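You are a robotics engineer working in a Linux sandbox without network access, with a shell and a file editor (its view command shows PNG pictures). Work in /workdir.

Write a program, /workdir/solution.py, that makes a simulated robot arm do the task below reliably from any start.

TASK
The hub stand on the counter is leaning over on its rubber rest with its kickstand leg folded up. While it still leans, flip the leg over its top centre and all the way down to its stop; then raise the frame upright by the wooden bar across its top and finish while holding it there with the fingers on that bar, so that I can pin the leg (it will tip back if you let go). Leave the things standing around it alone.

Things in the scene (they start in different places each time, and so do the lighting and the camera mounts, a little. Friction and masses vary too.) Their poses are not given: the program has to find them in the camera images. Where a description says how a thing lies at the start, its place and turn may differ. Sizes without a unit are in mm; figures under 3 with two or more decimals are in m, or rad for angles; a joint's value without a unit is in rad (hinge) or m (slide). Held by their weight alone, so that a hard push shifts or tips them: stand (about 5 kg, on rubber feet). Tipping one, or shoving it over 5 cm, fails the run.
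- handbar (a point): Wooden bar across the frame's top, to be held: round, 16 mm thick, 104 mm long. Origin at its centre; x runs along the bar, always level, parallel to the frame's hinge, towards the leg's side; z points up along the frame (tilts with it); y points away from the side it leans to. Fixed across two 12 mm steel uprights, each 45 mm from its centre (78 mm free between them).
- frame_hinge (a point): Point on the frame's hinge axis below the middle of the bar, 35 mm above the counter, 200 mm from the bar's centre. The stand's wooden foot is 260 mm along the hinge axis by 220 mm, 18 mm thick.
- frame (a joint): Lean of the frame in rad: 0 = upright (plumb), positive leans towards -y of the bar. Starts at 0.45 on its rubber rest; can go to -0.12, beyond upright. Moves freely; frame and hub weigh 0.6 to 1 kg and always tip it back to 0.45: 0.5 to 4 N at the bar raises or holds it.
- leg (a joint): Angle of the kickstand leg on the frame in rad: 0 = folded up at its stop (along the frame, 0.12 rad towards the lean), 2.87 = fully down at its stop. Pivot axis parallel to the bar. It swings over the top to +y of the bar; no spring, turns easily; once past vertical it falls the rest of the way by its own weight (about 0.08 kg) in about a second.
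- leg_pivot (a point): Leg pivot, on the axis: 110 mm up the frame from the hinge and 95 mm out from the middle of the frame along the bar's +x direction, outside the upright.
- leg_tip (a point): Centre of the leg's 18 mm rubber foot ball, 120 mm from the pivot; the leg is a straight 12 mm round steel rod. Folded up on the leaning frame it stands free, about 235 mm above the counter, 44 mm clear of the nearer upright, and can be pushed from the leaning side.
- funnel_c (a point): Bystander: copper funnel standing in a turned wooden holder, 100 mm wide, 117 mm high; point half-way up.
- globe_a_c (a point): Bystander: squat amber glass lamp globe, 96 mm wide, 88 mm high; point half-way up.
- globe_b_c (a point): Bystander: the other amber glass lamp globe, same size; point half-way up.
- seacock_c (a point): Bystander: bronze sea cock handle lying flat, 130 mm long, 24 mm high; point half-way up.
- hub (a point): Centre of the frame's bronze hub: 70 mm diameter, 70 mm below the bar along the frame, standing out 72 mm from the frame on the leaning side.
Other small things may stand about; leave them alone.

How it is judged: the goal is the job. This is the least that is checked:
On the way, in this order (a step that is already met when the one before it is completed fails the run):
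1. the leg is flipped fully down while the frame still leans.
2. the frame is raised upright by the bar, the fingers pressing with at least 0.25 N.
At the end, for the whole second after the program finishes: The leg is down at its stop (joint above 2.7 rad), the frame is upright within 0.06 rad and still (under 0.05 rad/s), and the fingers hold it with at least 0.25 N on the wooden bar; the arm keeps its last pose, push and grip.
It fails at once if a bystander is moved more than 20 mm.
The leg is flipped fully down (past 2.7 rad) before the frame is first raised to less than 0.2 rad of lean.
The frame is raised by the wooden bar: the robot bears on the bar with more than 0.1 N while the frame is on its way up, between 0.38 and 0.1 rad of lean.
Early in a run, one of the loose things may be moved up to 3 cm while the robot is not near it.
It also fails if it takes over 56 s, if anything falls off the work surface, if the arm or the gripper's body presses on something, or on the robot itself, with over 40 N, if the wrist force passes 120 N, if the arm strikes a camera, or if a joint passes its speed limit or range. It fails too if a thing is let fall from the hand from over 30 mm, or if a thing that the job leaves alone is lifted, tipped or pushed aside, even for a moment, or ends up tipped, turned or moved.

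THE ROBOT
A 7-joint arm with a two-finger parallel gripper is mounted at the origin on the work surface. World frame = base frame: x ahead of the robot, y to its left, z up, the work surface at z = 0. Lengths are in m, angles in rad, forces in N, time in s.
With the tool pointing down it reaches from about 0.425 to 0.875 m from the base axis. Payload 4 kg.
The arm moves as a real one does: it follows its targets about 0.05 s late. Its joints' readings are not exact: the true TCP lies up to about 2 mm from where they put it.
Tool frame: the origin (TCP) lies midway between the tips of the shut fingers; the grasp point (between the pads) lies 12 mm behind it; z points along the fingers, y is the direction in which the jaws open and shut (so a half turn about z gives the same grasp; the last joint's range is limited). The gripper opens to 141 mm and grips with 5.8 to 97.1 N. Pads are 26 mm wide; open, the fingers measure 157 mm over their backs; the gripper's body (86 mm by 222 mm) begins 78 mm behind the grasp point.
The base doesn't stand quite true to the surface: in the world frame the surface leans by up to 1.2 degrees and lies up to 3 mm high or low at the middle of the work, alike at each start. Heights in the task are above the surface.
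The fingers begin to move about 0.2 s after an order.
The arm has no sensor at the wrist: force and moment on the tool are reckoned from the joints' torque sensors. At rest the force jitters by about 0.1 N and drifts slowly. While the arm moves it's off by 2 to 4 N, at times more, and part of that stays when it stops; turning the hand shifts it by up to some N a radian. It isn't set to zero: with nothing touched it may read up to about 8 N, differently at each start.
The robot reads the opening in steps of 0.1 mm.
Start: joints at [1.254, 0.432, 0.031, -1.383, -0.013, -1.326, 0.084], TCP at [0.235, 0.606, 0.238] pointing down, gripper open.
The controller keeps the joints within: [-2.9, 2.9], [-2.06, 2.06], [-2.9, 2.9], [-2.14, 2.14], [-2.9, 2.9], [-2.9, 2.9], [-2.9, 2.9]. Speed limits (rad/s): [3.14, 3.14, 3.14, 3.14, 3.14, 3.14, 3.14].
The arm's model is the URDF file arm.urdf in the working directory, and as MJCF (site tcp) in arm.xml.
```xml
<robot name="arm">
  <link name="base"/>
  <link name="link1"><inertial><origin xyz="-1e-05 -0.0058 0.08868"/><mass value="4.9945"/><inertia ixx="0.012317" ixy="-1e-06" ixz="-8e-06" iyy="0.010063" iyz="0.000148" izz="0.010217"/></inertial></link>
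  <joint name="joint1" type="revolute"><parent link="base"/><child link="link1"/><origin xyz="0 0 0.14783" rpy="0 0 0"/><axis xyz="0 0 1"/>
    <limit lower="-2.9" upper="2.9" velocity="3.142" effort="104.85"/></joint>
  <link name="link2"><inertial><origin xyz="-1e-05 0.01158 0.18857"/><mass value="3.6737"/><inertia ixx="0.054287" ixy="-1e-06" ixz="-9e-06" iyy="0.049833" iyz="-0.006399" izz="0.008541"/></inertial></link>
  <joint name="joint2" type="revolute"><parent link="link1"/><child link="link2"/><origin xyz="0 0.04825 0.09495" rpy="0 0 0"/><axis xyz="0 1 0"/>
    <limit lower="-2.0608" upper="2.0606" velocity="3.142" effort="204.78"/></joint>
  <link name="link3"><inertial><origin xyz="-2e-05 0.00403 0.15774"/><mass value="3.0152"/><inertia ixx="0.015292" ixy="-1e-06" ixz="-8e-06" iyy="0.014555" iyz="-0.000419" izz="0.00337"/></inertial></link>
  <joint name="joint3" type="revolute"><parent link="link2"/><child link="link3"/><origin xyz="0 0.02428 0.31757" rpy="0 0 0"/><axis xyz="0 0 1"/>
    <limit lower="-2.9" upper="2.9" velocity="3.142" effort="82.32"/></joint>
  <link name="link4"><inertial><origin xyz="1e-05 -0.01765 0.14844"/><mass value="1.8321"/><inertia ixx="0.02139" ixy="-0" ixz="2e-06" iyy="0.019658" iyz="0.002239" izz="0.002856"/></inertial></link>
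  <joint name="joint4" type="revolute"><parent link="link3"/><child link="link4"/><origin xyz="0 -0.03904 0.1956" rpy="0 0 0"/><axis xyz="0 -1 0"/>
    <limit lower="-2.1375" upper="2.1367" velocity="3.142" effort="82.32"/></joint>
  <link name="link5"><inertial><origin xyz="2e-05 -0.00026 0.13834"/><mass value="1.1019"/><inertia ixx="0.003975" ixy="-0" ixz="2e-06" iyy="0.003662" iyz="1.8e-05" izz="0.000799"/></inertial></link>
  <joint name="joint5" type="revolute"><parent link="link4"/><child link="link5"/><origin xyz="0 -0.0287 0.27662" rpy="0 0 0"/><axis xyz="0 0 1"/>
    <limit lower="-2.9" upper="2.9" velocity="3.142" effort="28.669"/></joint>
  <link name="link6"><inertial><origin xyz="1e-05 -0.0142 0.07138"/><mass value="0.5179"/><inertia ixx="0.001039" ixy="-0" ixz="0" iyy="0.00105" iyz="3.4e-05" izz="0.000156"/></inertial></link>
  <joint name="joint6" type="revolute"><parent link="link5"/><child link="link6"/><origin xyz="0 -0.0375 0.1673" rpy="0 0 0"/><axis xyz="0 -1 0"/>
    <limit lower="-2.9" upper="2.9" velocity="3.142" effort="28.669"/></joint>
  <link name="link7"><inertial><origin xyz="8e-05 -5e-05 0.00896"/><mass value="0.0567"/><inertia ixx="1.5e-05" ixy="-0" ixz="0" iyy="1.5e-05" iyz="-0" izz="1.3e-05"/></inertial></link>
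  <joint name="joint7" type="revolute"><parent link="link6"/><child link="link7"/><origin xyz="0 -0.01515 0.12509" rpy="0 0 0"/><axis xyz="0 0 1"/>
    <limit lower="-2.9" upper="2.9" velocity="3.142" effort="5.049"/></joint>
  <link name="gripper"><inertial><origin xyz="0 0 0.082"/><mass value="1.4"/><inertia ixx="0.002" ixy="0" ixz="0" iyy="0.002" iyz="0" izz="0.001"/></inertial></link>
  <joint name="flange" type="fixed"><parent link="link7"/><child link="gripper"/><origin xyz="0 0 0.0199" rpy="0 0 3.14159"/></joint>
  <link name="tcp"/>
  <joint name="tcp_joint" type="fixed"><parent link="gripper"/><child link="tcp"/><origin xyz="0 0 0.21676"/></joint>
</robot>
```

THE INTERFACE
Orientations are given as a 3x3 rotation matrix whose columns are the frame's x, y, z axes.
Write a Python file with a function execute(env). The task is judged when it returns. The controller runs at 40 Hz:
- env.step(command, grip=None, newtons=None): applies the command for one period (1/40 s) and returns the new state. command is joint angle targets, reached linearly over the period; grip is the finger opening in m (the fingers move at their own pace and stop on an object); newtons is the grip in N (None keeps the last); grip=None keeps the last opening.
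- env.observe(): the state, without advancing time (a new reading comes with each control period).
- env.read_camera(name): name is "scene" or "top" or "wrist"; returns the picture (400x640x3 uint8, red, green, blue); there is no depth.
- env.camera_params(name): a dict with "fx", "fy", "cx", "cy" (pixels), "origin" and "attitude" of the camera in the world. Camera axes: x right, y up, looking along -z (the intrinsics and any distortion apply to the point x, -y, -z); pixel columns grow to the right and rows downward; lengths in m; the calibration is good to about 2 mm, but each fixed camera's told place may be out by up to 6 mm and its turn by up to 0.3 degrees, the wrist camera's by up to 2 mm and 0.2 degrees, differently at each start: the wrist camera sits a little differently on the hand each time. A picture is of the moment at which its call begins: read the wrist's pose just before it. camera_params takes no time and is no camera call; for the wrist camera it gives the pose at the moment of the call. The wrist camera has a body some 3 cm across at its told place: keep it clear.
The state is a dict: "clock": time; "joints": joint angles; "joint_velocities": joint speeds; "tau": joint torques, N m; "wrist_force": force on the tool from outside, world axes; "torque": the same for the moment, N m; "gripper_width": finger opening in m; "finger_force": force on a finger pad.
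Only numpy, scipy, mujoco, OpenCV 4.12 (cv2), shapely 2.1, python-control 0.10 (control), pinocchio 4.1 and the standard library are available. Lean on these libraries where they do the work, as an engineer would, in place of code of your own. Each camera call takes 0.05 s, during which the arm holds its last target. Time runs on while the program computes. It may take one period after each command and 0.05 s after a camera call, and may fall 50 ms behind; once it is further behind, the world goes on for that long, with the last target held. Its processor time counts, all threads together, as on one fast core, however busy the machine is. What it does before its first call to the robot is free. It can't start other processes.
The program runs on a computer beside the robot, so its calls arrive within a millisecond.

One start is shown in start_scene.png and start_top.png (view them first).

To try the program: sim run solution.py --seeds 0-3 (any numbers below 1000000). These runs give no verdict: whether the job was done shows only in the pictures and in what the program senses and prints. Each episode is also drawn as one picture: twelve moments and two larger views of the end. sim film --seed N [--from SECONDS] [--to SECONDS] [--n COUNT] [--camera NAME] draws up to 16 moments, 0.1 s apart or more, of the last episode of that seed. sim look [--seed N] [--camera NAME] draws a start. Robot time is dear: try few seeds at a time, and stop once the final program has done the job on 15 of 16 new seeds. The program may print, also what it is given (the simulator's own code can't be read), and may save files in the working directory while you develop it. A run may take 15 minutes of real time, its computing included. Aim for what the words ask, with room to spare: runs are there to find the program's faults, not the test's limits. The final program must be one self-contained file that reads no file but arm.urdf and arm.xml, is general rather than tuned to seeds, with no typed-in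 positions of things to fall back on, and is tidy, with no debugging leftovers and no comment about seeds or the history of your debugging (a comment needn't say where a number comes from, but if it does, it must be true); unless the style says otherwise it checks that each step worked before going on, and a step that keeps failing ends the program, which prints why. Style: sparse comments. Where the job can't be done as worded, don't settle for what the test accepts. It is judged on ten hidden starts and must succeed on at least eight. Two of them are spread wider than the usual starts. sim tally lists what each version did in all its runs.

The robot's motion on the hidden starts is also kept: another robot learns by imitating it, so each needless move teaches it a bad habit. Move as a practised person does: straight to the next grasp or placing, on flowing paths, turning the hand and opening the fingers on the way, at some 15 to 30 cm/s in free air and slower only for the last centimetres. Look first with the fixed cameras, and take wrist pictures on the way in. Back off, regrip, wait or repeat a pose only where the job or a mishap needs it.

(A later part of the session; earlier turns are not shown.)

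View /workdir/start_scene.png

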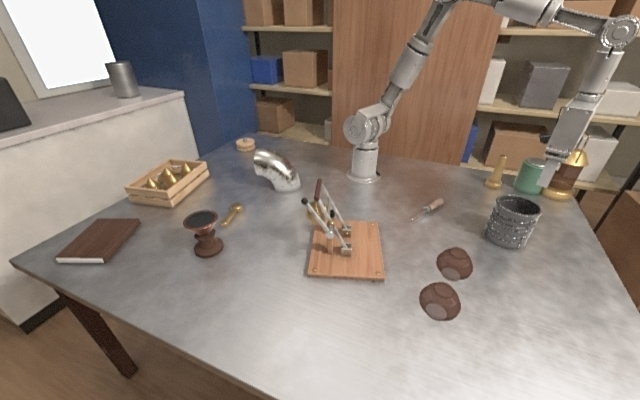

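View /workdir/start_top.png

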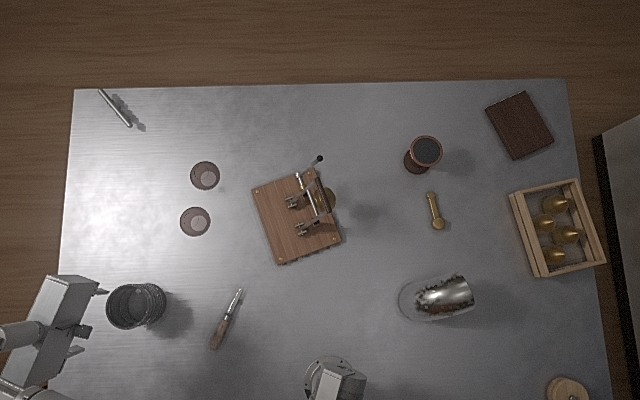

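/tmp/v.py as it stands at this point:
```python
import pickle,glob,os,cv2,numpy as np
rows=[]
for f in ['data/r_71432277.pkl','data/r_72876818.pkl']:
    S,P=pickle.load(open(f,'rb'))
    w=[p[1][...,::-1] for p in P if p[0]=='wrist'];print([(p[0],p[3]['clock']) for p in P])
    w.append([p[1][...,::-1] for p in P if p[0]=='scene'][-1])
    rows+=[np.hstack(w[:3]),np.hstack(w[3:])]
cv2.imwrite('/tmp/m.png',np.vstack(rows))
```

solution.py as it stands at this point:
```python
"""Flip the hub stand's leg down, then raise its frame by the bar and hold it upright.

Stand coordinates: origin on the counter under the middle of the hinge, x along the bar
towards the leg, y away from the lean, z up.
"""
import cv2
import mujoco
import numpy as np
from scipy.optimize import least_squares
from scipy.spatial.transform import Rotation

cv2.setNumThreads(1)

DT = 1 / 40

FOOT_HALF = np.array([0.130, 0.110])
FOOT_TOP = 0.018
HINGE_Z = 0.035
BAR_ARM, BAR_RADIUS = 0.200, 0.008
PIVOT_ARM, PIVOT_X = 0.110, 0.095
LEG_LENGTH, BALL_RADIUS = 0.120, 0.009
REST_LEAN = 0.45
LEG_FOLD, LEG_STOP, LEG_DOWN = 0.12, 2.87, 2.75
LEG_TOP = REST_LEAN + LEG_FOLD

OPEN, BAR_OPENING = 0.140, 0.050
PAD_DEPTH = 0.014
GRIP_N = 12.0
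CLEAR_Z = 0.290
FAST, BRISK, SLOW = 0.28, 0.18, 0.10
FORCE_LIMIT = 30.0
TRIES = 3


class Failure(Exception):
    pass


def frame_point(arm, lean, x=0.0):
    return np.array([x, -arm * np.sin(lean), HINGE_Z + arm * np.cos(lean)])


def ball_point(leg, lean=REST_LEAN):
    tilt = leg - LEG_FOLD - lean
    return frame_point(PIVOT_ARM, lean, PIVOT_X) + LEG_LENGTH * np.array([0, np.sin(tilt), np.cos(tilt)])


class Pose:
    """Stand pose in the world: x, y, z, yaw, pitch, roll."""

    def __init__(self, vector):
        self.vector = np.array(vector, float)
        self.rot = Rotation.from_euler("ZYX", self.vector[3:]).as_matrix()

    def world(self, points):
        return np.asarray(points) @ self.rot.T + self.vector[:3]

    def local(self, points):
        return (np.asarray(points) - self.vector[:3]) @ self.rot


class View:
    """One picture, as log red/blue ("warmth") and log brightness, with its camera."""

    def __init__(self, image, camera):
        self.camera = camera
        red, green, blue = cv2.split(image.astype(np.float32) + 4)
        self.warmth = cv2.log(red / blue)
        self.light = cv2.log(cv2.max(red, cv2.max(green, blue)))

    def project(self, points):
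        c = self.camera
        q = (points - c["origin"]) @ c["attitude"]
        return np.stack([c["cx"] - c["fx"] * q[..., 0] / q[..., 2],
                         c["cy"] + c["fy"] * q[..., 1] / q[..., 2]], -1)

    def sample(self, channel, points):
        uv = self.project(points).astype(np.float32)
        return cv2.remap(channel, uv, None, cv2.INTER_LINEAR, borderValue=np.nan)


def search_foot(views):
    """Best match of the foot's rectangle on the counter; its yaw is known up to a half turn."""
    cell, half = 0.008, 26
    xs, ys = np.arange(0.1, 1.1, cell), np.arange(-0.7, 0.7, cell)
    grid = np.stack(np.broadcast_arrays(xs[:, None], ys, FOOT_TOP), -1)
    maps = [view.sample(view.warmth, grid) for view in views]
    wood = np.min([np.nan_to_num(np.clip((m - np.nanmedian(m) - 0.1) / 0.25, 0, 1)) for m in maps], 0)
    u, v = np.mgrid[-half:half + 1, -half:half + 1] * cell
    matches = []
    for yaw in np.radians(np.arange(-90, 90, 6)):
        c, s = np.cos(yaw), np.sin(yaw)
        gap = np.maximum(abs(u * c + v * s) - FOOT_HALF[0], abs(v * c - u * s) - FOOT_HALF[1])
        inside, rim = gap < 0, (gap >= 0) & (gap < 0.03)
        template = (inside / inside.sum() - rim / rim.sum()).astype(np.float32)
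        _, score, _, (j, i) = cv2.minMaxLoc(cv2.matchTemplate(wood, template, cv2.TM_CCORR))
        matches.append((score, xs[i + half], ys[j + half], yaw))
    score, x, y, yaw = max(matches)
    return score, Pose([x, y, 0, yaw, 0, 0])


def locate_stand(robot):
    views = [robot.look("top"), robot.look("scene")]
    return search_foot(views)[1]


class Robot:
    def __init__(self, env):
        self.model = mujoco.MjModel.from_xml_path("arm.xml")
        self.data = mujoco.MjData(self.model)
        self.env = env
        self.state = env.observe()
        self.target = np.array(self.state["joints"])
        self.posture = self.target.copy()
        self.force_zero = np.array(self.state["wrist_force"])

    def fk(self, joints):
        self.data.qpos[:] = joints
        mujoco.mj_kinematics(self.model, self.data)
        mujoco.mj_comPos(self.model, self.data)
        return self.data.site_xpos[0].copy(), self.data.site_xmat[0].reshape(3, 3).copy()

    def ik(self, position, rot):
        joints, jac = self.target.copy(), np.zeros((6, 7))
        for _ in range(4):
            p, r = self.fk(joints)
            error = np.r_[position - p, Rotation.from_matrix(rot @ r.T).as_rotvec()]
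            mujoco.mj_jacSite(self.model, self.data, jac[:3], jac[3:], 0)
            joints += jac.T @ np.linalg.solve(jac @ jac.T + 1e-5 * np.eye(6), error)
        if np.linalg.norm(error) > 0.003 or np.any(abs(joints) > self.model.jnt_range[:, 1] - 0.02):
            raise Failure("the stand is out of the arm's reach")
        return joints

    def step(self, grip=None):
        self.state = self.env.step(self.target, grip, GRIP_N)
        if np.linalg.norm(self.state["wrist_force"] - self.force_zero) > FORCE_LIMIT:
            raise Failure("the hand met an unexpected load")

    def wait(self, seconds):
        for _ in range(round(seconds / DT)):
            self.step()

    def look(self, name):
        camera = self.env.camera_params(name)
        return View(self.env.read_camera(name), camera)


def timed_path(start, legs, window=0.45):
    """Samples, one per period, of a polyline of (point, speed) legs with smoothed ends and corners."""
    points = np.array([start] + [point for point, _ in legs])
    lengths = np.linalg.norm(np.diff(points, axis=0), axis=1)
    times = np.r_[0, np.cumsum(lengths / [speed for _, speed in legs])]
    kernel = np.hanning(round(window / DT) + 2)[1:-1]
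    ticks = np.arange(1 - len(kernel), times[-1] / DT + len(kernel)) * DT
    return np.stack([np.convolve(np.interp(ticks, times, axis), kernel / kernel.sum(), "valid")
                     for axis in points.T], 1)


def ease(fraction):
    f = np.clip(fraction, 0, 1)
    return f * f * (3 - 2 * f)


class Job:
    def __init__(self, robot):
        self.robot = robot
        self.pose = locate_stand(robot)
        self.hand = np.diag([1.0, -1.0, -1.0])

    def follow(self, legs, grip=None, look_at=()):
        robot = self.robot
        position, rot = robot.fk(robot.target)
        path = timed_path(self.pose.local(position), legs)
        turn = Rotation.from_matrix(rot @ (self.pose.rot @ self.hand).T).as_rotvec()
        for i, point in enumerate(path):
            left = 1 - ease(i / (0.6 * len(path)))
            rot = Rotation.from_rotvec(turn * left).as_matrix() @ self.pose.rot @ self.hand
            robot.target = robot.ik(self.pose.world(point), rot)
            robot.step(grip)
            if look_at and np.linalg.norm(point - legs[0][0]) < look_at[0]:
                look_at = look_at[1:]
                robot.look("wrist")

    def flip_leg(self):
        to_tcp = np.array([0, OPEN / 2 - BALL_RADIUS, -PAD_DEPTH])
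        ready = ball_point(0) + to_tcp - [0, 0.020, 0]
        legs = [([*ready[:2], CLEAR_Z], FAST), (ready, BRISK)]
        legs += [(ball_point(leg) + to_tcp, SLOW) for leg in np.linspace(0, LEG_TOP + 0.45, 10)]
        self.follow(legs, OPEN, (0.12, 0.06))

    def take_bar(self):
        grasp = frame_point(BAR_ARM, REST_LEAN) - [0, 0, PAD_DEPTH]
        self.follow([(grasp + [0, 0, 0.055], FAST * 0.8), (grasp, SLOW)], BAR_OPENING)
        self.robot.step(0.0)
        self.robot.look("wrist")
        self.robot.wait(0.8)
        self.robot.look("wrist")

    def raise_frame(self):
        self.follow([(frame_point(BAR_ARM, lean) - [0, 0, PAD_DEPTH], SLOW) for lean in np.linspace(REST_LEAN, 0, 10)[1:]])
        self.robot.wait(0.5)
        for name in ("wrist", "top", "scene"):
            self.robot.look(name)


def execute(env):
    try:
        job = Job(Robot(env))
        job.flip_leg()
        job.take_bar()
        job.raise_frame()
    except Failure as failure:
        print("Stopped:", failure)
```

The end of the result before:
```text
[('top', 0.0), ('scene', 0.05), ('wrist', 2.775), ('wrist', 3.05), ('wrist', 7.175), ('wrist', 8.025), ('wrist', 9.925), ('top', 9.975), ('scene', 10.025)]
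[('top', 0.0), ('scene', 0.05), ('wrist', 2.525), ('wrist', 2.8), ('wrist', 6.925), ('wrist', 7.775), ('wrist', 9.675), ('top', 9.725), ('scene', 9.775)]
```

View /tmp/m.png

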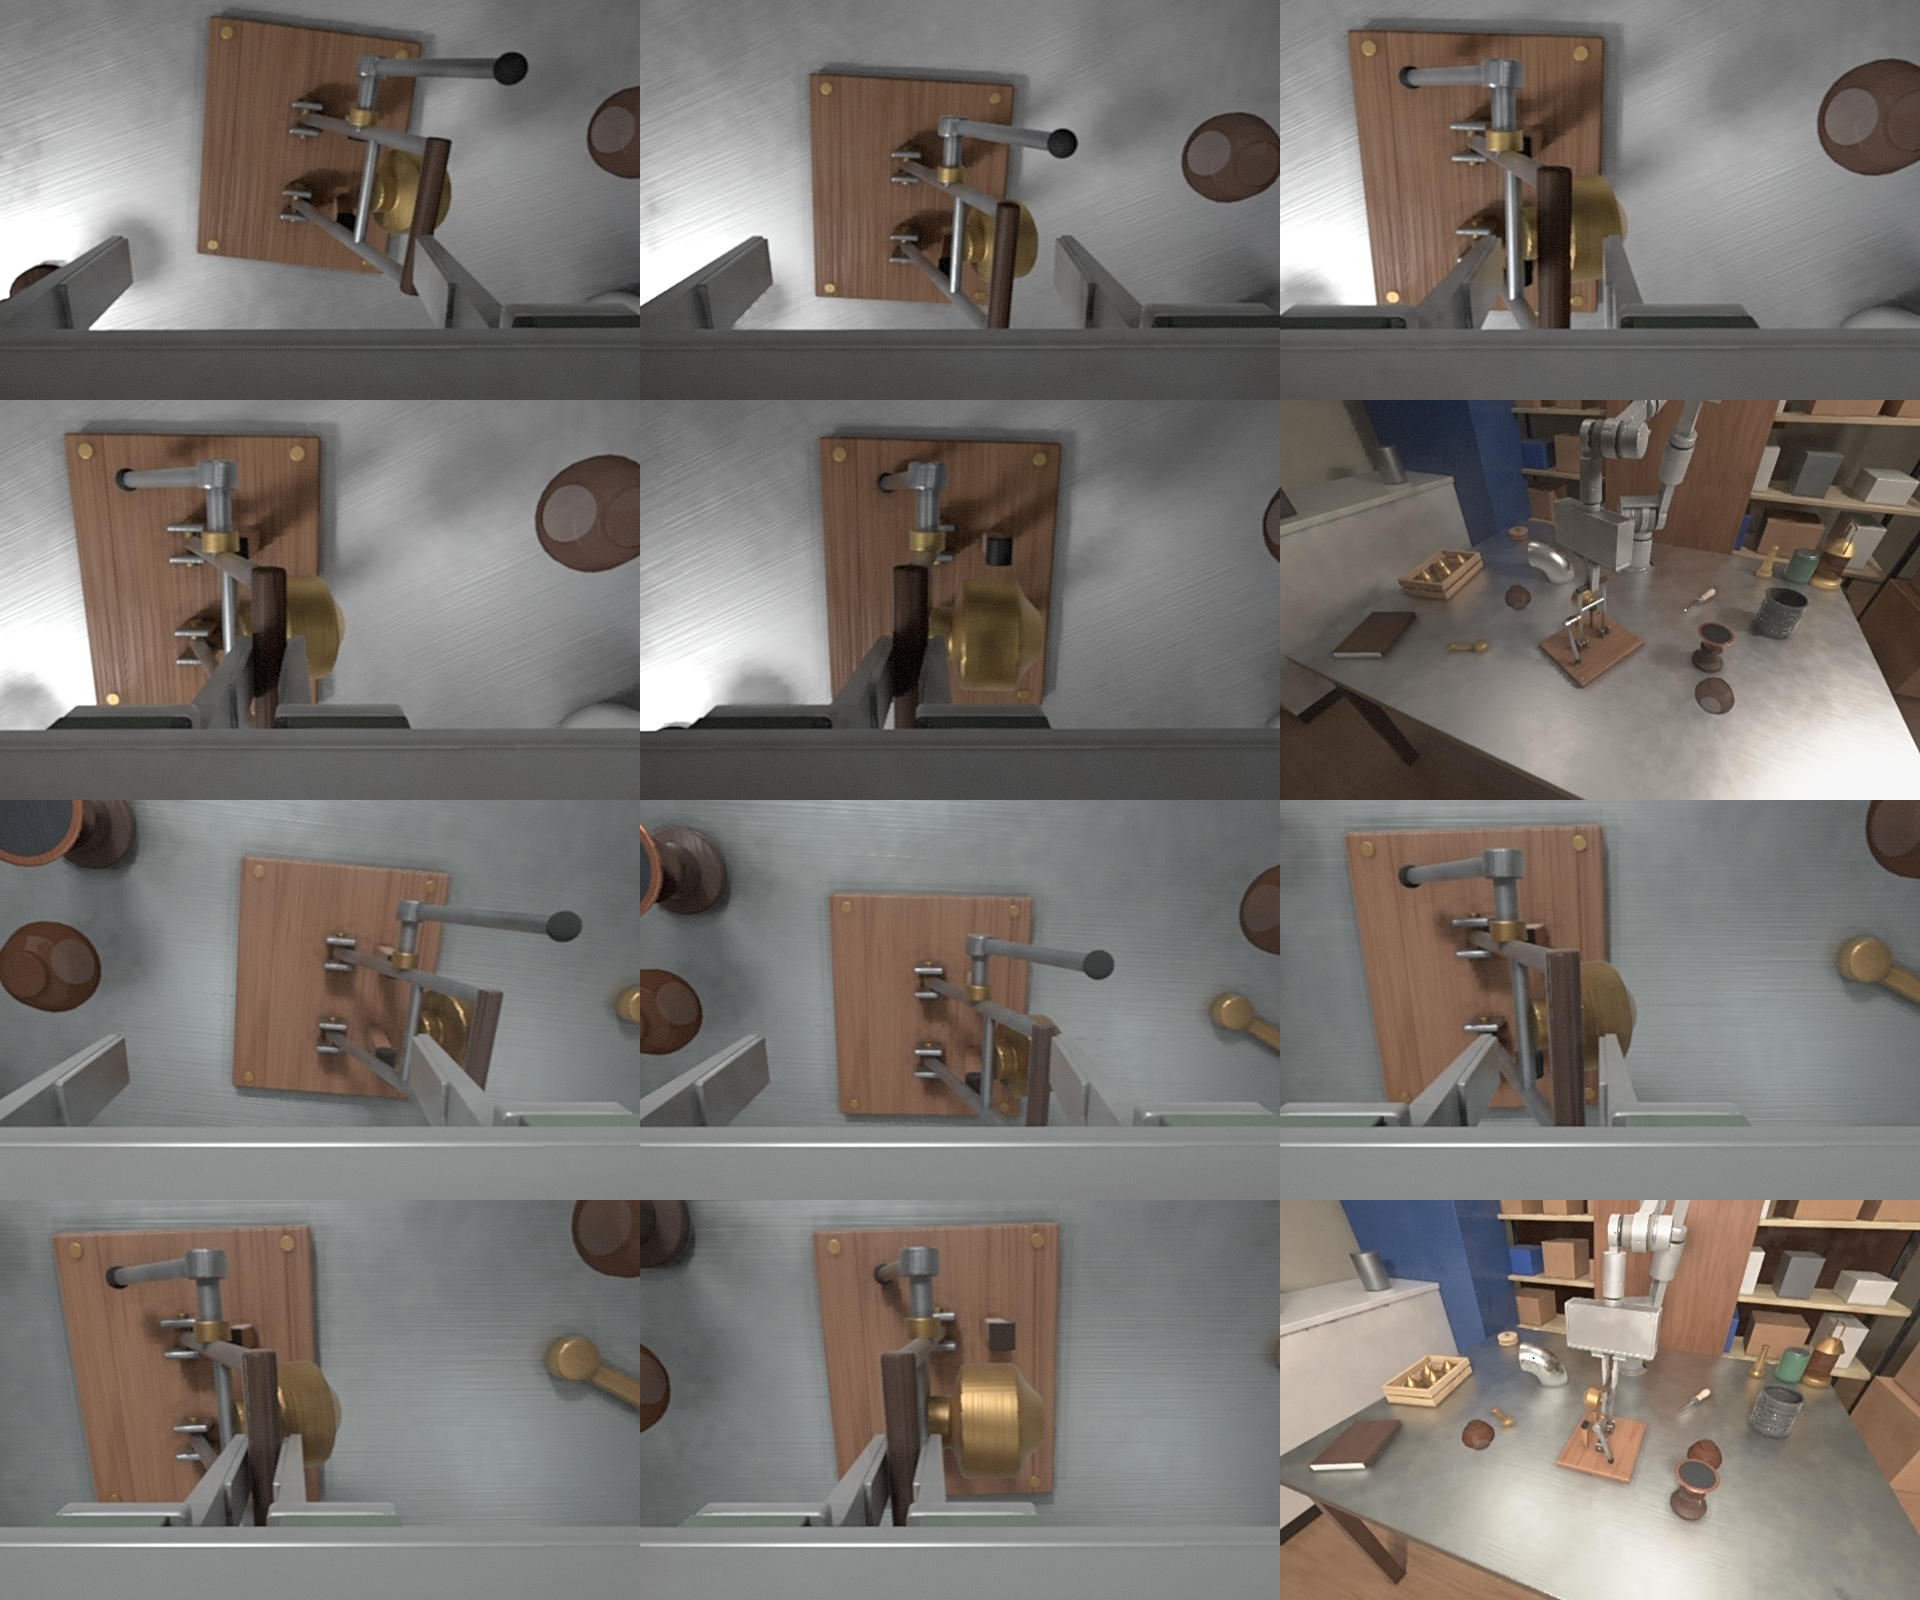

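```bash
cd /workdir; cat > plot.py <<'E'
import pickle,sys,numpy as np,mujoco,matplotlib;matplotlib.use('Agg');import matplotlib.pyplot as plt
m=mujoco.MjModel.from_xml_path('arm.xml');d=mujoco.MjData(m)
def fk(q): d.qpos[:]=q;mujoco.mj_kinematics(m,d);return d.site_xpos[0].copy()
fs=sys.argv[1:]
fig,ax=plt.subplots(5,len(fs),figsize=(8*len(fs),12),squeeze=False)
for k,f in enumerate(fs):
    S,P=pickle.load(open(f,'rb'))
    t=np.array([s[2]['clock'] for s in S]);c=np.array([fk(s[0]) for s in S]);a=np.array([fk(s[2]['joints']) for s in S])
    ax[0,k].plot(t,(a-c)*1e3);ax[0,k].set_title('err mm')
    ax[1,k].plot(t[1:],np.linalg.norm(np.diff(a,axis=0),axis=1)/np.diff(t));ax[1,k].set_title('speed')
    F=np.array([s[2]['wrist_force'] for s in S]);ax[2,k].plot(t,F-F[0]);ax[2,k].set_title('F')
    ax[3,k].plot(t,[s[2]['gripper_width']*1e3 for s in S]);ax[3,k].plot(t,[s[2]['finger_force']*5 for s in S])
    ax[4,k].plot(t,a[:,2])
    for x in ax[:,k]:x.grid()
    print([(round(t[i],3),round(x,3)) for i,x in enumerate(np.diff(t)) if x>.026])
plt.tight_layout();plt.savefig('/tmp/p.png',dpi=90)
E
python plot.py data/r_71432277.pkl data/r_72876818.pkl
```

View /tmp/p.png

```text
[(np.float64(2.775), np.float64(0.075)), (np.float64(3.05), np.float64(0.075)), (np.float64(7.175), np.float64(0.075)), (np.float64(8.025), np.float64(0.075))]
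[(np.float64(2.525), np.float64(0.075)), (np.float64(2.8), np.float64(0.075)), (np.float64(6.925), np.float64(0.075)), (np.float64(7.775), np.float64(0.075))]
```

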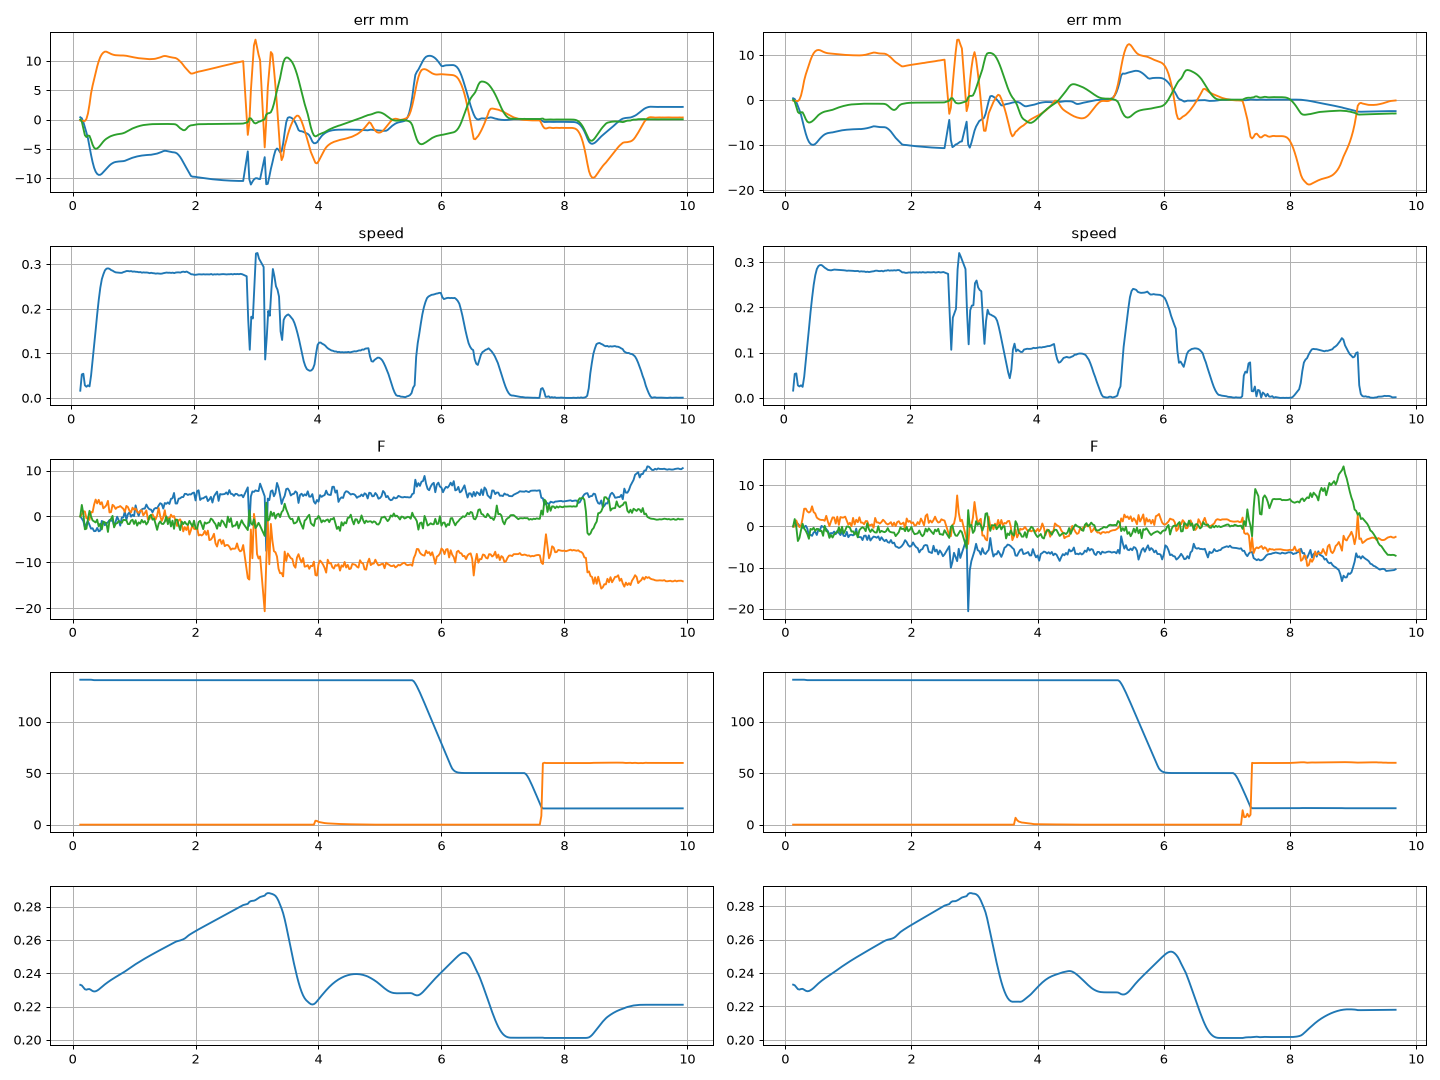

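```bash
cd /workdir; cat > solution.py <<'E'
"""Flip the hub stand's leg down, then raise its frame by the bar and hold it upright.

Stand coordinates: origin on the counter under the middle of the hinge, x along the bar
towards the leg, y away from the lean, z up.
"""
from collections import namedtuple

import cv2
import mujoco
import numpy as np
from scipy.ndimage import gaussian_filter1d
from scipy.optimize import least_squares
from scipy.spatial.transform import Rotation

cv2.setNumThreads(1)

DT = 1 / 40

FOOT_HALF = np.array([0.130, 0.110])
FOOT_TOP = 0.018
HINGE_Z = 0.035
BAR_ARM, BAR_THICKNESS = 0.200, 0.016
PIVOT_ARM, PIVOT_X = 0.110, 0.095
LEG_LENGTH, BALL_RADIUS = 0.120, 0.009
REST_LEAN = 0.45
LEG_FOLD, LEG_DOWN = 0.12, 2.75
LEG_TOP = REST_LEAN + LEG_FOLD

HAND_IN_STAND = np.diag([1.0, -1.0, -1.0])
WIDE, AROUND_BAR, SHUT = 0.140, 0.050, 0.0
PAD_DEPTH = 0.014
GRIP_N = 10.0
CLEAR_Z = 0.285
FAST, BRISK, SLOW = 0.28, 0.17, 0.11
FORCE_LIMIT = 30.0
LEAN_TOLERANCE = 0.025
TRIES = 3

HAND_FIRST_ROW = 302
BALL_CONTRAST = 0.25
FREE_SPREAD = np.array([0.05, 0.05, 0.005, 0.3, 0.012, 0.012])
LEVELLED_SPREAD = np.array([0.02, 0.02, 0.001, 0.1, 0.001, 0.001])

Move = namedtuple("Move", "point speed opening look", defaults=[False])


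class Failure(Exception):
    pass


def frame_point(arm, lean, x=0.0):
    return np.array([x, -arm * np.sin(lean), HINGE_Z + arm * np.cos(lean)])


def ball_point(leg, lean=REST_LEAN, length=LEG_LENGTH):
    tilt = leg - LEG_FOLD - lean
    return frame_point(PIVOT_ARM, lean, PIVOT_X) + length * np.array([0, np.sin(tilt), np.cos(tilt)])


def grasp_point(lean):
    return frame_point(BAR_ARM, lean) - [0, 0, PAD_DEPTH]


def unit(vector):
    return vector / np.linalg.norm(vector, axis=-1, keepdims=True)


def ease(fraction):
    f = np.clip(fraction, 0, 1)
    return f * f * (3 - 2 * f)


class Pose:
    """Stand pose in the world: x, y, z, yaw, pitch, roll."""

    def __init__(self, vector):
        self.vector = np.array(vector, float)
        self.rot = Rotation.from_euler("ZYX", self.vector[3:]).as_matrix()

    def world(self, points):
        return np.asarray(points) @ self.rot.T + self.vector[:3]

    def local(self, points):
        return (np.asarray(points) - self.vector[:3]) @ self.rot


class View:
    """One picture, as log red/blue ("warmth") and log brightness, with its camera."""

    def __init__(self, image, camera):
        self.camera = camera
        red, green, blue = cv2.split(image.astype(np.float32) + 4)
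        self.warmth = cv2.log(red / blue)
        self.light = cv2.log(cv2.max(red, cv2.max(green, blue)))

    def project(self, points):
        c = self.camera
        q = (points - c["origin"]) @ c["attitude"]
        return np.stack([c["cx"] - c["fx"] * q[..., 0] / q[..., 2],
                         c["cy"] + c["fy"] * q[..., 1] / q[..., 2]], -1)

    def sample(self, channel, points):
        uv = self.project(points).astype(np.float32)
        return cv2.remap(channel, uv, None, cv2.INTER_LINEAR, borderValue=np.nan)

    def facing_axes(self, point):
        ray = unit(point - self.camera["origin"])
        across = unit(np.cross(ray, self.camera["attitude"][:, 1]))
        return np.array([across, np.cross(ray, across)])


def search_foot(views, centre, reach, yaws):
    """Best match of the foot's wooden rectangle within reach of centre, or None."""
    cell, half = 0.008, 26
    steps = np.arange(-reach - half * cell, reach + half * cell, cell)
    xs, ys = centre[0] + steps, centre[1] + steps
    grid = np.stack(np.broadcast_arrays(xs[:, None], ys, FOOT_TOP), -1)
    maps = [view.sample(view.warmth, grid) for view in views]
    wood = np.fmin.reduce([np.clip((m - np.nanpercentile(m, 30) - 0.12) / 0.25, 0, 1) for m in maps])
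    wood = np.nan_to_num(wood, nan=0.5).astype(np.float32)
    u, v = np.mgrid[-half:half + 1, -half:half + 1] * cell
    matches = []
    for yaw in yaws:
        c, s = np.cos(yaw), np.sin(yaw)
        gap = np.maximum(abs(u * c + v * s) - FOOT_HALF[0], abs(v * c - u * s) - FOOT_HALF[1])
        inside, rim = gap < 0, (gap >= 0) & (gap < 0.03)
        template = (inside / inside.sum() - rim / rim.sum()).astype(np.float32)
        _, score, _, (j, i) = cv2.minMaxLoc(cv2.matchTemplate(wood, template, cv2.TM_CCORR))
        matches.append((score, xs[i + half], ys[j + half], yaw))
    score, x, y, yaw = max(matches)
    return Pose([x, y, 0, yaw, 0, 0]) if score > 0.35 else None


def match_ball(view, pose, reach):
    """Contrast and pixel of the darkest ball-sized disc near the folded leg's tip."""
    cell, half = 0.0005, 28
    centre = pose.world(ball_point(0))
    n = half + round(reach / cell)
    patch = centre + (np.mgrid[-n:n + 1, -n:n + 1].T * cell) @ view.facing_axes(centre)
    light = view.sample(view.light, patch)
    if np.isnan(light).mean() > 0.5:
        return 0.0, None
    light = np.nan_to_num(light, nan=np.nanmedian(light))
    radius = np.hypot(*np.mgrid[-half:half + 1, -half:half + 1]) * cell
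    disc, ring = radius < BALL_RADIUS, (radius >= BALL_RADIUS) & (radius < half * cell)
    template = (ring / ring.sum() - disc / disc.sum()).astype(np.float32)
    _, contrast, _, (j, i) = cv2.minMaxLoc(cv2.matchTemplate(light, template, cv2.TM_CCORR))
    return contrast, view.project(patch[i + half, j + half])


def match_outline(view, pose, reach):
    """Points on the foot's outline, with the pixels they are seen at and the outline's normals there."""
    eye = pose.local(view.camera["origin"])
    points, outward = [], []
    for out in np.array([[1, 0], [-1, 0], [0, 1], [0, -1]]):
        side_shows = (eye[:2] - out * FOOT_HALF) @ out > 0
        for along in np.linspace(-0.9, 0.9, 16):
            points.append([*(out + along * out[::-1]) * FOOT_HALF, 0.0 if side_shows else FOOT_TOP])
            outward.append([*out, 0])
    points, outward = np.array(points), np.array(outward)
    offsets = np.arange(-reach - 0.006, reach + 0.006, 0.0005)
    lines = pose.world(points[:, None] + offsets[:, None] * outward[:, None])
    warmth = view.sample(view.warmth, lines)
    peak = 12 + gaussian_filter1d(np.nan_to_num(warmth), 3, axis=1, order=1)[:, 12:-12].argmin(1)
    rows = np.arange(len(points))
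    seen = (warmth[rows, peak - 11] - warmth[rows, peak + 11] > 0.2) & ~np.isnan(warmth).any(1)
    pixels = view.project(lines[rows, peak])
    tangent = unit(view.project(lines[rows, peak] + 0.01 * np.cross(outward, [0, 0, 1]) @ pose.rot.T) - pixels)
    return points[seen], pixels[seen], (tangent[:, ::-1] * [1, -1])[seen]


def fit_stand(views, guess, spread, use_ball=True):
    """Refine the pose on the foot's outline and the folded leg's ball; None if they do not fit."""
    pose = guess
    for reach in (0.018, 0.008):
        matches = []
        for view in views:
            points, pixels, normals = match_outline(view, pose, reach)
            contrast, pixel = match_ball(view, pose, reach) if use_ball else (0.0, None)
            if contrast > BALL_CONTRAST:
                points = np.vstack([points] + [ball_point(0)] * 8)
                pixels = np.vstack([pixels] + [pixel] * 8)
                normals = np.vstack([normals] + [np.eye(2)] * 4)
            matches.append((view, points, pixels, normals))

        def residuals(vector):
            trial = Pose(vector)
            misses = [((view.project(trial.world(points)) - pixels) * normals).sum(1)
                      for view, points, pixels, normals in matches]
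            return np.concatenate([(vector - guess.vector) / spread] + misses)

        fit = least_squares(residuals, pose.vector, loss="soft_l1", x_scale=0.01, ftol=1e-4, max_nfev=15)
        pose = Pose(fit.x)
    return pose if np.sum(abs(fit.fun[6:]) < 2) >= 20 else None


def locate_stand(views):
    foot = search_foot(views, (0.6, 0.0), 0.45, np.radians(np.arange(-90, 90, 6)))
    if foot is None:
        return None
    turned = Pose(foot.vector + [0, 0, 0, -np.copysign(np.pi, foot.vector[3]), 0, 0])
    guess = max(foot, turned, key=lambda pose: sum(match_ball(view, pose, 0.018)[0] for view in views))
    return fit_stand(views, guess, FREE_SPREAD)


def relocate_stand(view, pose):
    foot = search_foot([view], pose.vector[:2], 0.07, pose.vector[3] + np.linspace(-0.3, 0.3, 9))
    return foot and fit_stand([view], foot, FREE_SPREAD)


def leg_is_down(view, pose, lean):
    """Seen from above, a lowered leg is a grey streak that ends over the wooden foot."""
    turns = np.linspace(-1, 1, 9)[:, None]
    ends = []
    for leg in np.arange(2.3, 3.05, 0.02):
        ball = pose.world(ball_point(leg, lean))
        axes = view.facing_axes(ball)
        onward = unit(axes @ (ball - pose.world(ball_point(leg, lean, 0))))
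        fan = (np.cos(turns) * onward + np.sin(turns) * onward[::-1] * [1, -1]) @ axes
        warmth = view.sample(view.warmth, ball + BALL_RADIUS * np.array([0.4, 0.7, 1.3, 1.6])[:, None, None] * fan)
        ends.append((np.nan_to_num(warmth[2:].mean() - warmth[:2].mean()), leg))
    contrast, leg = max(ends)
    return contrast > 0.2 and leg > LEG_DOWN


def timed_path(start, moves, window=0.45):
    """One point per period along the moves, ends and corners rounded, and the move each belongs to."""
    points = np.array([start] + [move.point for move in moves])
    lengths = np.linalg.norm(np.diff(points, axis=0), axis=1)
    times = np.r_[0, np.cumsum(lengths / [move.speed for move in moves])]
    kernel = np.hanning(round(window / DT) + 2)[1:-1]
    ticks = np.arange(2 - len(kernel), times[-1] / DT + len(kernel) - 1) * DT
    path = np.stack([np.convolve(np.interp(ticks, times, axis), kernel / kernel.sum(), "valid")
                     for axis in points.T], 1)
    owners = np.searchsorted(times[1:-1], ticks[len(kernel) // 2:][:len(path)])
    return path, [moves[i] for i in owners]


class Robot:
    def __init__(self, env):
        self.model = mujoco.MjModel.from_xml_path("arm.xml")
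        self.data = mujoco.MjData(self.model)
        self.env = env
        self.state = env.observe()
        self.target = np.array(self.state["joints"])
        self.force = np.array(self.state["wrist_force"])
        self.force_zero = self.force.copy()

    def fk(self, joints):
        self.data.qpos[:] = joints
        mujoco.mj_kinematics(self.model, self.data)
        mujoco.mj_comPos(self.model, self.data)
        return self.data.site_xpos[0].copy(), self.data.site_xmat[0].reshape(3, 3).copy()

    def aim(self, position, rot):
        joints, jac = self.target.copy(), np.zeros((6, 7))
        for _ in range(4):
            p, r = self.fk(joints)
            error = np.r_[position - p, Rotation.from_matrix(rot @ r.T).as_rotvec()]
            mujoco.mj_jacSite(self.model, self.data, jac[:3], jac[3:], 0)
            joints += jac.T @ np.linalg.solve(jac @ jac.T + 1e-5 * np.eye(6), error)
        if (np.linalg.norm(error) > 0.003 or abs(joints - self.target).max() > 2.8 * DT
                or np.any(abs(joints) > self.model.jnt_range[:, 1] - 0.02)):
            raise Failure("the stand is out of the arm's reach")
        self.target = joints

    def step(self, opening=None):
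        self.state = self.env.step(self.target, opening, GRIP_N)
        self.force += 0.25 * (self.state["wrist_force"] - self.force)
        if np.linalg.norm(self.force - self.force_zero) > FORCE_LIMIT:
            raise Failure("the hand met an unexpected load")
        # The force reading's offset wanders with the arm's pose.
        self.force_zero += 0.01 * (self.force - self.force_zero)

    def wait(self, seconds, opening=None, until=lambda: False):
        for _ in range(round(seconds / DT)):
            if until():
                break
            self.step(opening)
        return until()

    def holds_bar(self):
        return abs(self.state["gripper_width"] - BAR_THICKNESS) < 0.003 and self.state["finger_force"] > GRIP_N / 2

    def look(self, name):
        camera = self.env.camera_params(name)
        image = self.env.read_camera(name)
        return View(image[:HAND_FIRST_ROW] if name == "wrist" else image, camera)


class Job:
    def __init__(self, robot):
        self.robot = robot
        self.pose = self.insist(lambda: locate_stand([robot.look("top"), robot.look("scene")]),
                                "the fixed cameras do not show the stand")

    def insist(self, measure, complaint):
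        for _ in range(TRIES):
            result = measure()
            if result:
                return result
            self.robot.wait(0.2)
        raise Failure(complaint)

    def follow(self, moves):
        """Run the moves as one path in stand coordinates, easing over to each new sighting of the stand."""
        robot = self.robot
        position, rot = robot.fk(robot.target)
        path, owners = timed_path(self.pose.local(position), moves)
        turn = Rotation.from_matrix(rot @ (self.pose.rot @ HAND_IN_STAND).T).as_rotvec()
        turn_steps = max(owners.index(moves[-1]) if len(moves) == 1 else sum(m is moves[0] for m in owners), 16)
        shift, sighted = np.zeros(6), None
        for i, (point, move) in enumerate(zip(path, owners)):
            if move.look and sighted is None:
                before = self.pose
                self.pose = self.insist(lambda: relocate_stand(robot.look("wrist"), before),
                                        "the wrist camera does not show the stand")
                shift, sighted = before.vector - self.pose.vector, i
            pose = Pose(self.pose.vector + shift * (1 - ease((i - (sighted or 0)) * DT / 0.55)))
            unturned = Rotation.from_rotvec(turn * (1 - ease((i + 1) / turn_steps))).as_matrix()
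            robot.aim(pose.world(point), unturned @ pose.rot @ HAND_IN_STAND)
            robot.step(move.opening)

    def moves_to_bar(self, flip, overshoot):
        """In over the stand, the leg swept over its top with one pad of the open hand, then on to the bar."""
        to_tcp = np.array([0, WIDE / 2 - BALL_RADIUS, -PAD_DEPTH])
        ready = ball_point(0) + to_tcp - [0, 0.022, 0]
        over = np.array([*ready[:2], CLEAR_Z])
        here = self.pose.local(self.robot.fk(self.robot.target)[0])
        back = unit((here - over) * [1, 1, 0])
        moves = [Move(over + 0.10 * back, FAST, WIDE), Move(over + 0.07 * back, BRISK, WIDE),
                 Move(over, BRISK, WIDE, look=True)]
        if flip:
            moves.append(Move(ready, BRISK, WIDE))
            moves += [Move(ball_point(leg) + to_tcp, SLOW, WIDE) for leg in np.linspace(0, LEG_TOP + overshoot, 10)]
        grasp = grasp_point(REST_LEAN)
        return moves + [Move(grasp + [0, 0, 0.055], 0.8 * FAST, AROUND_BAR),
                        Move(grasp + [0, 0, 0.004], SLOW, AROUND_BAR), Move(grasp, SLOW, SHUT)]

    def leg_settles(self, lean):
        for _ in range(TRIES):
            if leg_is_down(self.robot.look("wrist"), self.pose, lean):
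                return True
            self.robot.wait(0.4)
        return False

    def let_go(self):
        self.robot.wait(0.5, AROUND_BAR)
        self.follow([Move([*grasp_point(REST_LEAN)[:2], CLEAR_Z], BRISK, AROUND_BAR)])

    def flip_leg_and_take_bar(self):
        down = False
        for attempt in range(TRIES):
            self.follow(self.moves_to_bar(not down, 0.5 + 0.2 * attempt))
            down = self.leg_settles(REST_LEAN)
            if down and self.robot.wait(1.0, SHUT, self.robot.holds_bar):
                return
            complaint = "the fingers did not close on the bar" if down else "the leg did not go down to its stop"
            print(f"Try {attempt + 1}: {complaint}")
            self.let_go()
        raise Failure(complaint)

    def measure_lean(self):
        robot = self.robot
        pose = self.insist(lambda: fit_stand([robot.look("wrist")], self.pose, LEVELLED_SPREAD, use_ball=False),
                           "the wrist camera does not show the stand's foot")
        bar = pose.local(robot.fk(robot.state["joints"])[0])
        return -np.arcsin(bar[1] / BAR_ARM)

    def raise_frame(self):
        start, goal = REST_LEAN, 0.0
        for _ in range(TRIES):
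            self.follow([Move(grasp_point(lean), SLOW, SHUT) for lean in np.linspace(start, goal, 10)[1:]])
            self.robot.wait(0.15)
            if not self.robot.holds_bar():
                raise Failure("the bar slipped from the fingers")
            lean = self.measure_lean()
            if abs(lean) < LEAN_TOLERANCE:
                return lean
            start, goal = goal, np.clip(goal - lean, -0.1, 0.1)
        raise Failure(f"the frame still leans by {lean:.3f} rad")


def execute(env):
    try:
        job = Job(Robot(env))
        job.flip_leg_and_take_bar()
        lean = job.raise_frame()
        if not job.leg_settles(lean):
            raise Failure("the leg is no longer at its stop")
        print(f"Leg down, frame held at {lean:+.3f} rad: ready for the pin.")
    except Failure as failure:
        print("Stopped:", failure)
E
python - <<'E'
s=open('solution.py').read()
s=s.replace("max(owners.index(moves[-1]) if len(moves) == 1 else sum(m is moves[0] for m in owners), 16)","max(sum(move is moves[0] for move in owners), 16)")
open('solution.py','w').write(s)
E
cat > /tmp/v.py <<'E'
import sys;sys.path.insert(0,'.')
import pickle,glob,os,time
from solution import *
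np.set_printoptions(precision=4,suppress=True,linewidth=150)
for f in sorted(glob.glob('data/c_*.pkl'),key=os.path.getmtime):
    d=pickle.load(open(f,'rb'));t=time.process_time()
    V=[View(*d[n]) for n in('top','scene')];p=locate_stand(V);t=time.process_time()-t
    q=Pose(p.vector+[0,0,0,np.pi,0,0])
    print(p.vector,round(t,3),np.array([match_ball(v,x,.018)[0] for x in(p,q) for v in V]))
for f in ['data/r_71432277.pkl','data/r_72876818.pkl']:
    S,P=pickle.load(open(f,'rb'))
    p=locate_stand([View(*x[1:3]) for x in P[:2]]);print(f,p.vector,p.world(frame_point(.2,.45)))
    W=[View(x[1][:302],x[2]) for x in P if x[0]=='wrist']
    for w in W[:2]:
        t=time.process_time();q=relocate_stand(w,p);t=time.process_time()-t
        pts,px,n=match_outline(w,q,.008);r=((w.project(q.world(pts))-px)*n).sum(1)
        print(q.vector,q.world(frame_point(.2,.45)),round(t,3),match_ball(w,q,.008),w.project(q.world(ball_point(0))),len(r),np.median(abs(r)))
        rng=np.random.default_rng(0)
        e=[relocate_stand(w,Pose(p.vector+rng.uniform(-1,1,6)*[.04,.04,0,.2,0,0])).world(frame_point(.2,.45))-q.world(frame_point(.2,.45)) for _ in range(30)]
        print('  perturbed max',abs(np.array(e)).max(0))
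    for w in W[2:]:
        print(fit_stand([w],q,LEVELLED_SPREAD,False).vector,fit_stand([w],q,FREE_SPREAD,False).vector)
    print([leg_is_down(w,q,l) for w,l in zip(W,[.45]*4+[0])])
E
python /tmp/v.py
```

```text
[ 0.5034  0.0263 -0.0002 -0.5798 -0.0062 -0.0026] 0.04 [1.1961 0.7367 0.0315 0.0374]
[ 0.5314  0.0636 -0.008   0.0188  0.0115 -0.0042] 0.03 [1.7728 0.5885 0.0288 0.0385]
[ 0.5734  0.0181  0.0097 -0.4406 -0.0076 -0.002 ] 0.029 [1.5851 0.3151 0.0258 0.0302]
[ 0.5511  0.0149 -0.0033 -0.0357 -0.0087 -0.0013] 0.03 [1.5419 0.4246 0.0197 0.1061]
[ 0.6436  0.1678 -0.0037 -0.4628 -0.0047 -0.0013] 0.029 [1.5885 0.5798 0.6305 0.0243]
[ 0.5547  0.127  -0.0008 -0.3107 -0.0029 -0.0093] 0.028 [1.4659 0.5138 0.0241 0.0108]
data/r_71432277.pkl [ 0.5734  0.0181  0.0097 -0.4406 -0.0076 -0.002 ] [ 0.535  -0.0595  0.225 ]
[ 0.5684  0.0186 -0.0054 -0.4433 -0.0009  0.0019] [ 0.5307 -0.0603  0.2096] 0.014 (1.3875874280929565, array([509.9107,  68.0829])) [509.9107  68.0829] 57 2.8381902689846028e-14
  perturbed max [0.0003 0.0005 0.0004]
[ 0.5692  0.0191 -0.0079 -0.4456 -0.0065  0.0025] [ 0.5302 -0.0593  0.207 ] 0.013 (1.372412085533142, array([421.2551, 143.257 ])) [421.2551 143.257 ] 39 0.0
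  perturbed max [0.0003 0.0005 0.0005]
[ 0.5688  0.019  -0.006  -0.4432 -0.0063  0.0026] [ 0.5686  0.0188 -0.0057 -0.4389  0.0123  0.0071]
[ 0.5687  0.019  -0.0061 -0.4433 -0.0062  0.0026] [ 0.5687  0.0189 -0.0055 -0.4398  0.0108  0.005 ]
[ 0.5687  0.0188 -0.0072 -0.4417 -0.0063  0.0026] [ 0.5685  0.0188 -0.0066 -0.4411  0.0077  0.0046]
[np.False_, np.False_, np.True_, np.True_, np.True_]
data/r_72876818.pkl [ 0.5314  0.0636 -0.008   0.0188  0.0115 -0.0042] [ 0.5355 -0.0224  0.2074]
[ 0.5348  0.0692 -0.045   0.0293 -0.037   0.2269] [ 0.5317 -0.0641  0.1449] 0.017 (0.44933944940567017, array([563.0512, 129.2392])) [563.0512 128.5487] 40 0.4398898894378853
  perturbed max [0.0024 0.0367 0.0671]
[ 0.5324  0.0606 -0.0047  0.0314 -0.0057  0.0061] [ 0.5339 -0.0277  0.2098] 0.013 (0.6721855998039246, array([457.6732, 164.4505])) [457.6732 164.4505] 44 0.44404253298847435
  perturbed max [0.0003 0.0005 0.0013]
[ 0.5323  0.062  -0.0058  0.0213 -0.0056  0.0059] [ 0.532   0.0621 -0.0036  0.0166 -0.01   -0.0256]
[ 0.532   0.0609 -0.004   0.0277 -0.0053  0.0061] [ 0.532   0.0603 -0.0032  0.0336  0.0158  0.0086]
[ 0.532   0.0609 -0.0056  0.0311 -0.0055  0.006 ] [ 0.5321  0.0608 -0.0056  0.0307  0.0063  0.0044]
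[np.False_, np.False_, np.True_, np.True_, np.True_]
```

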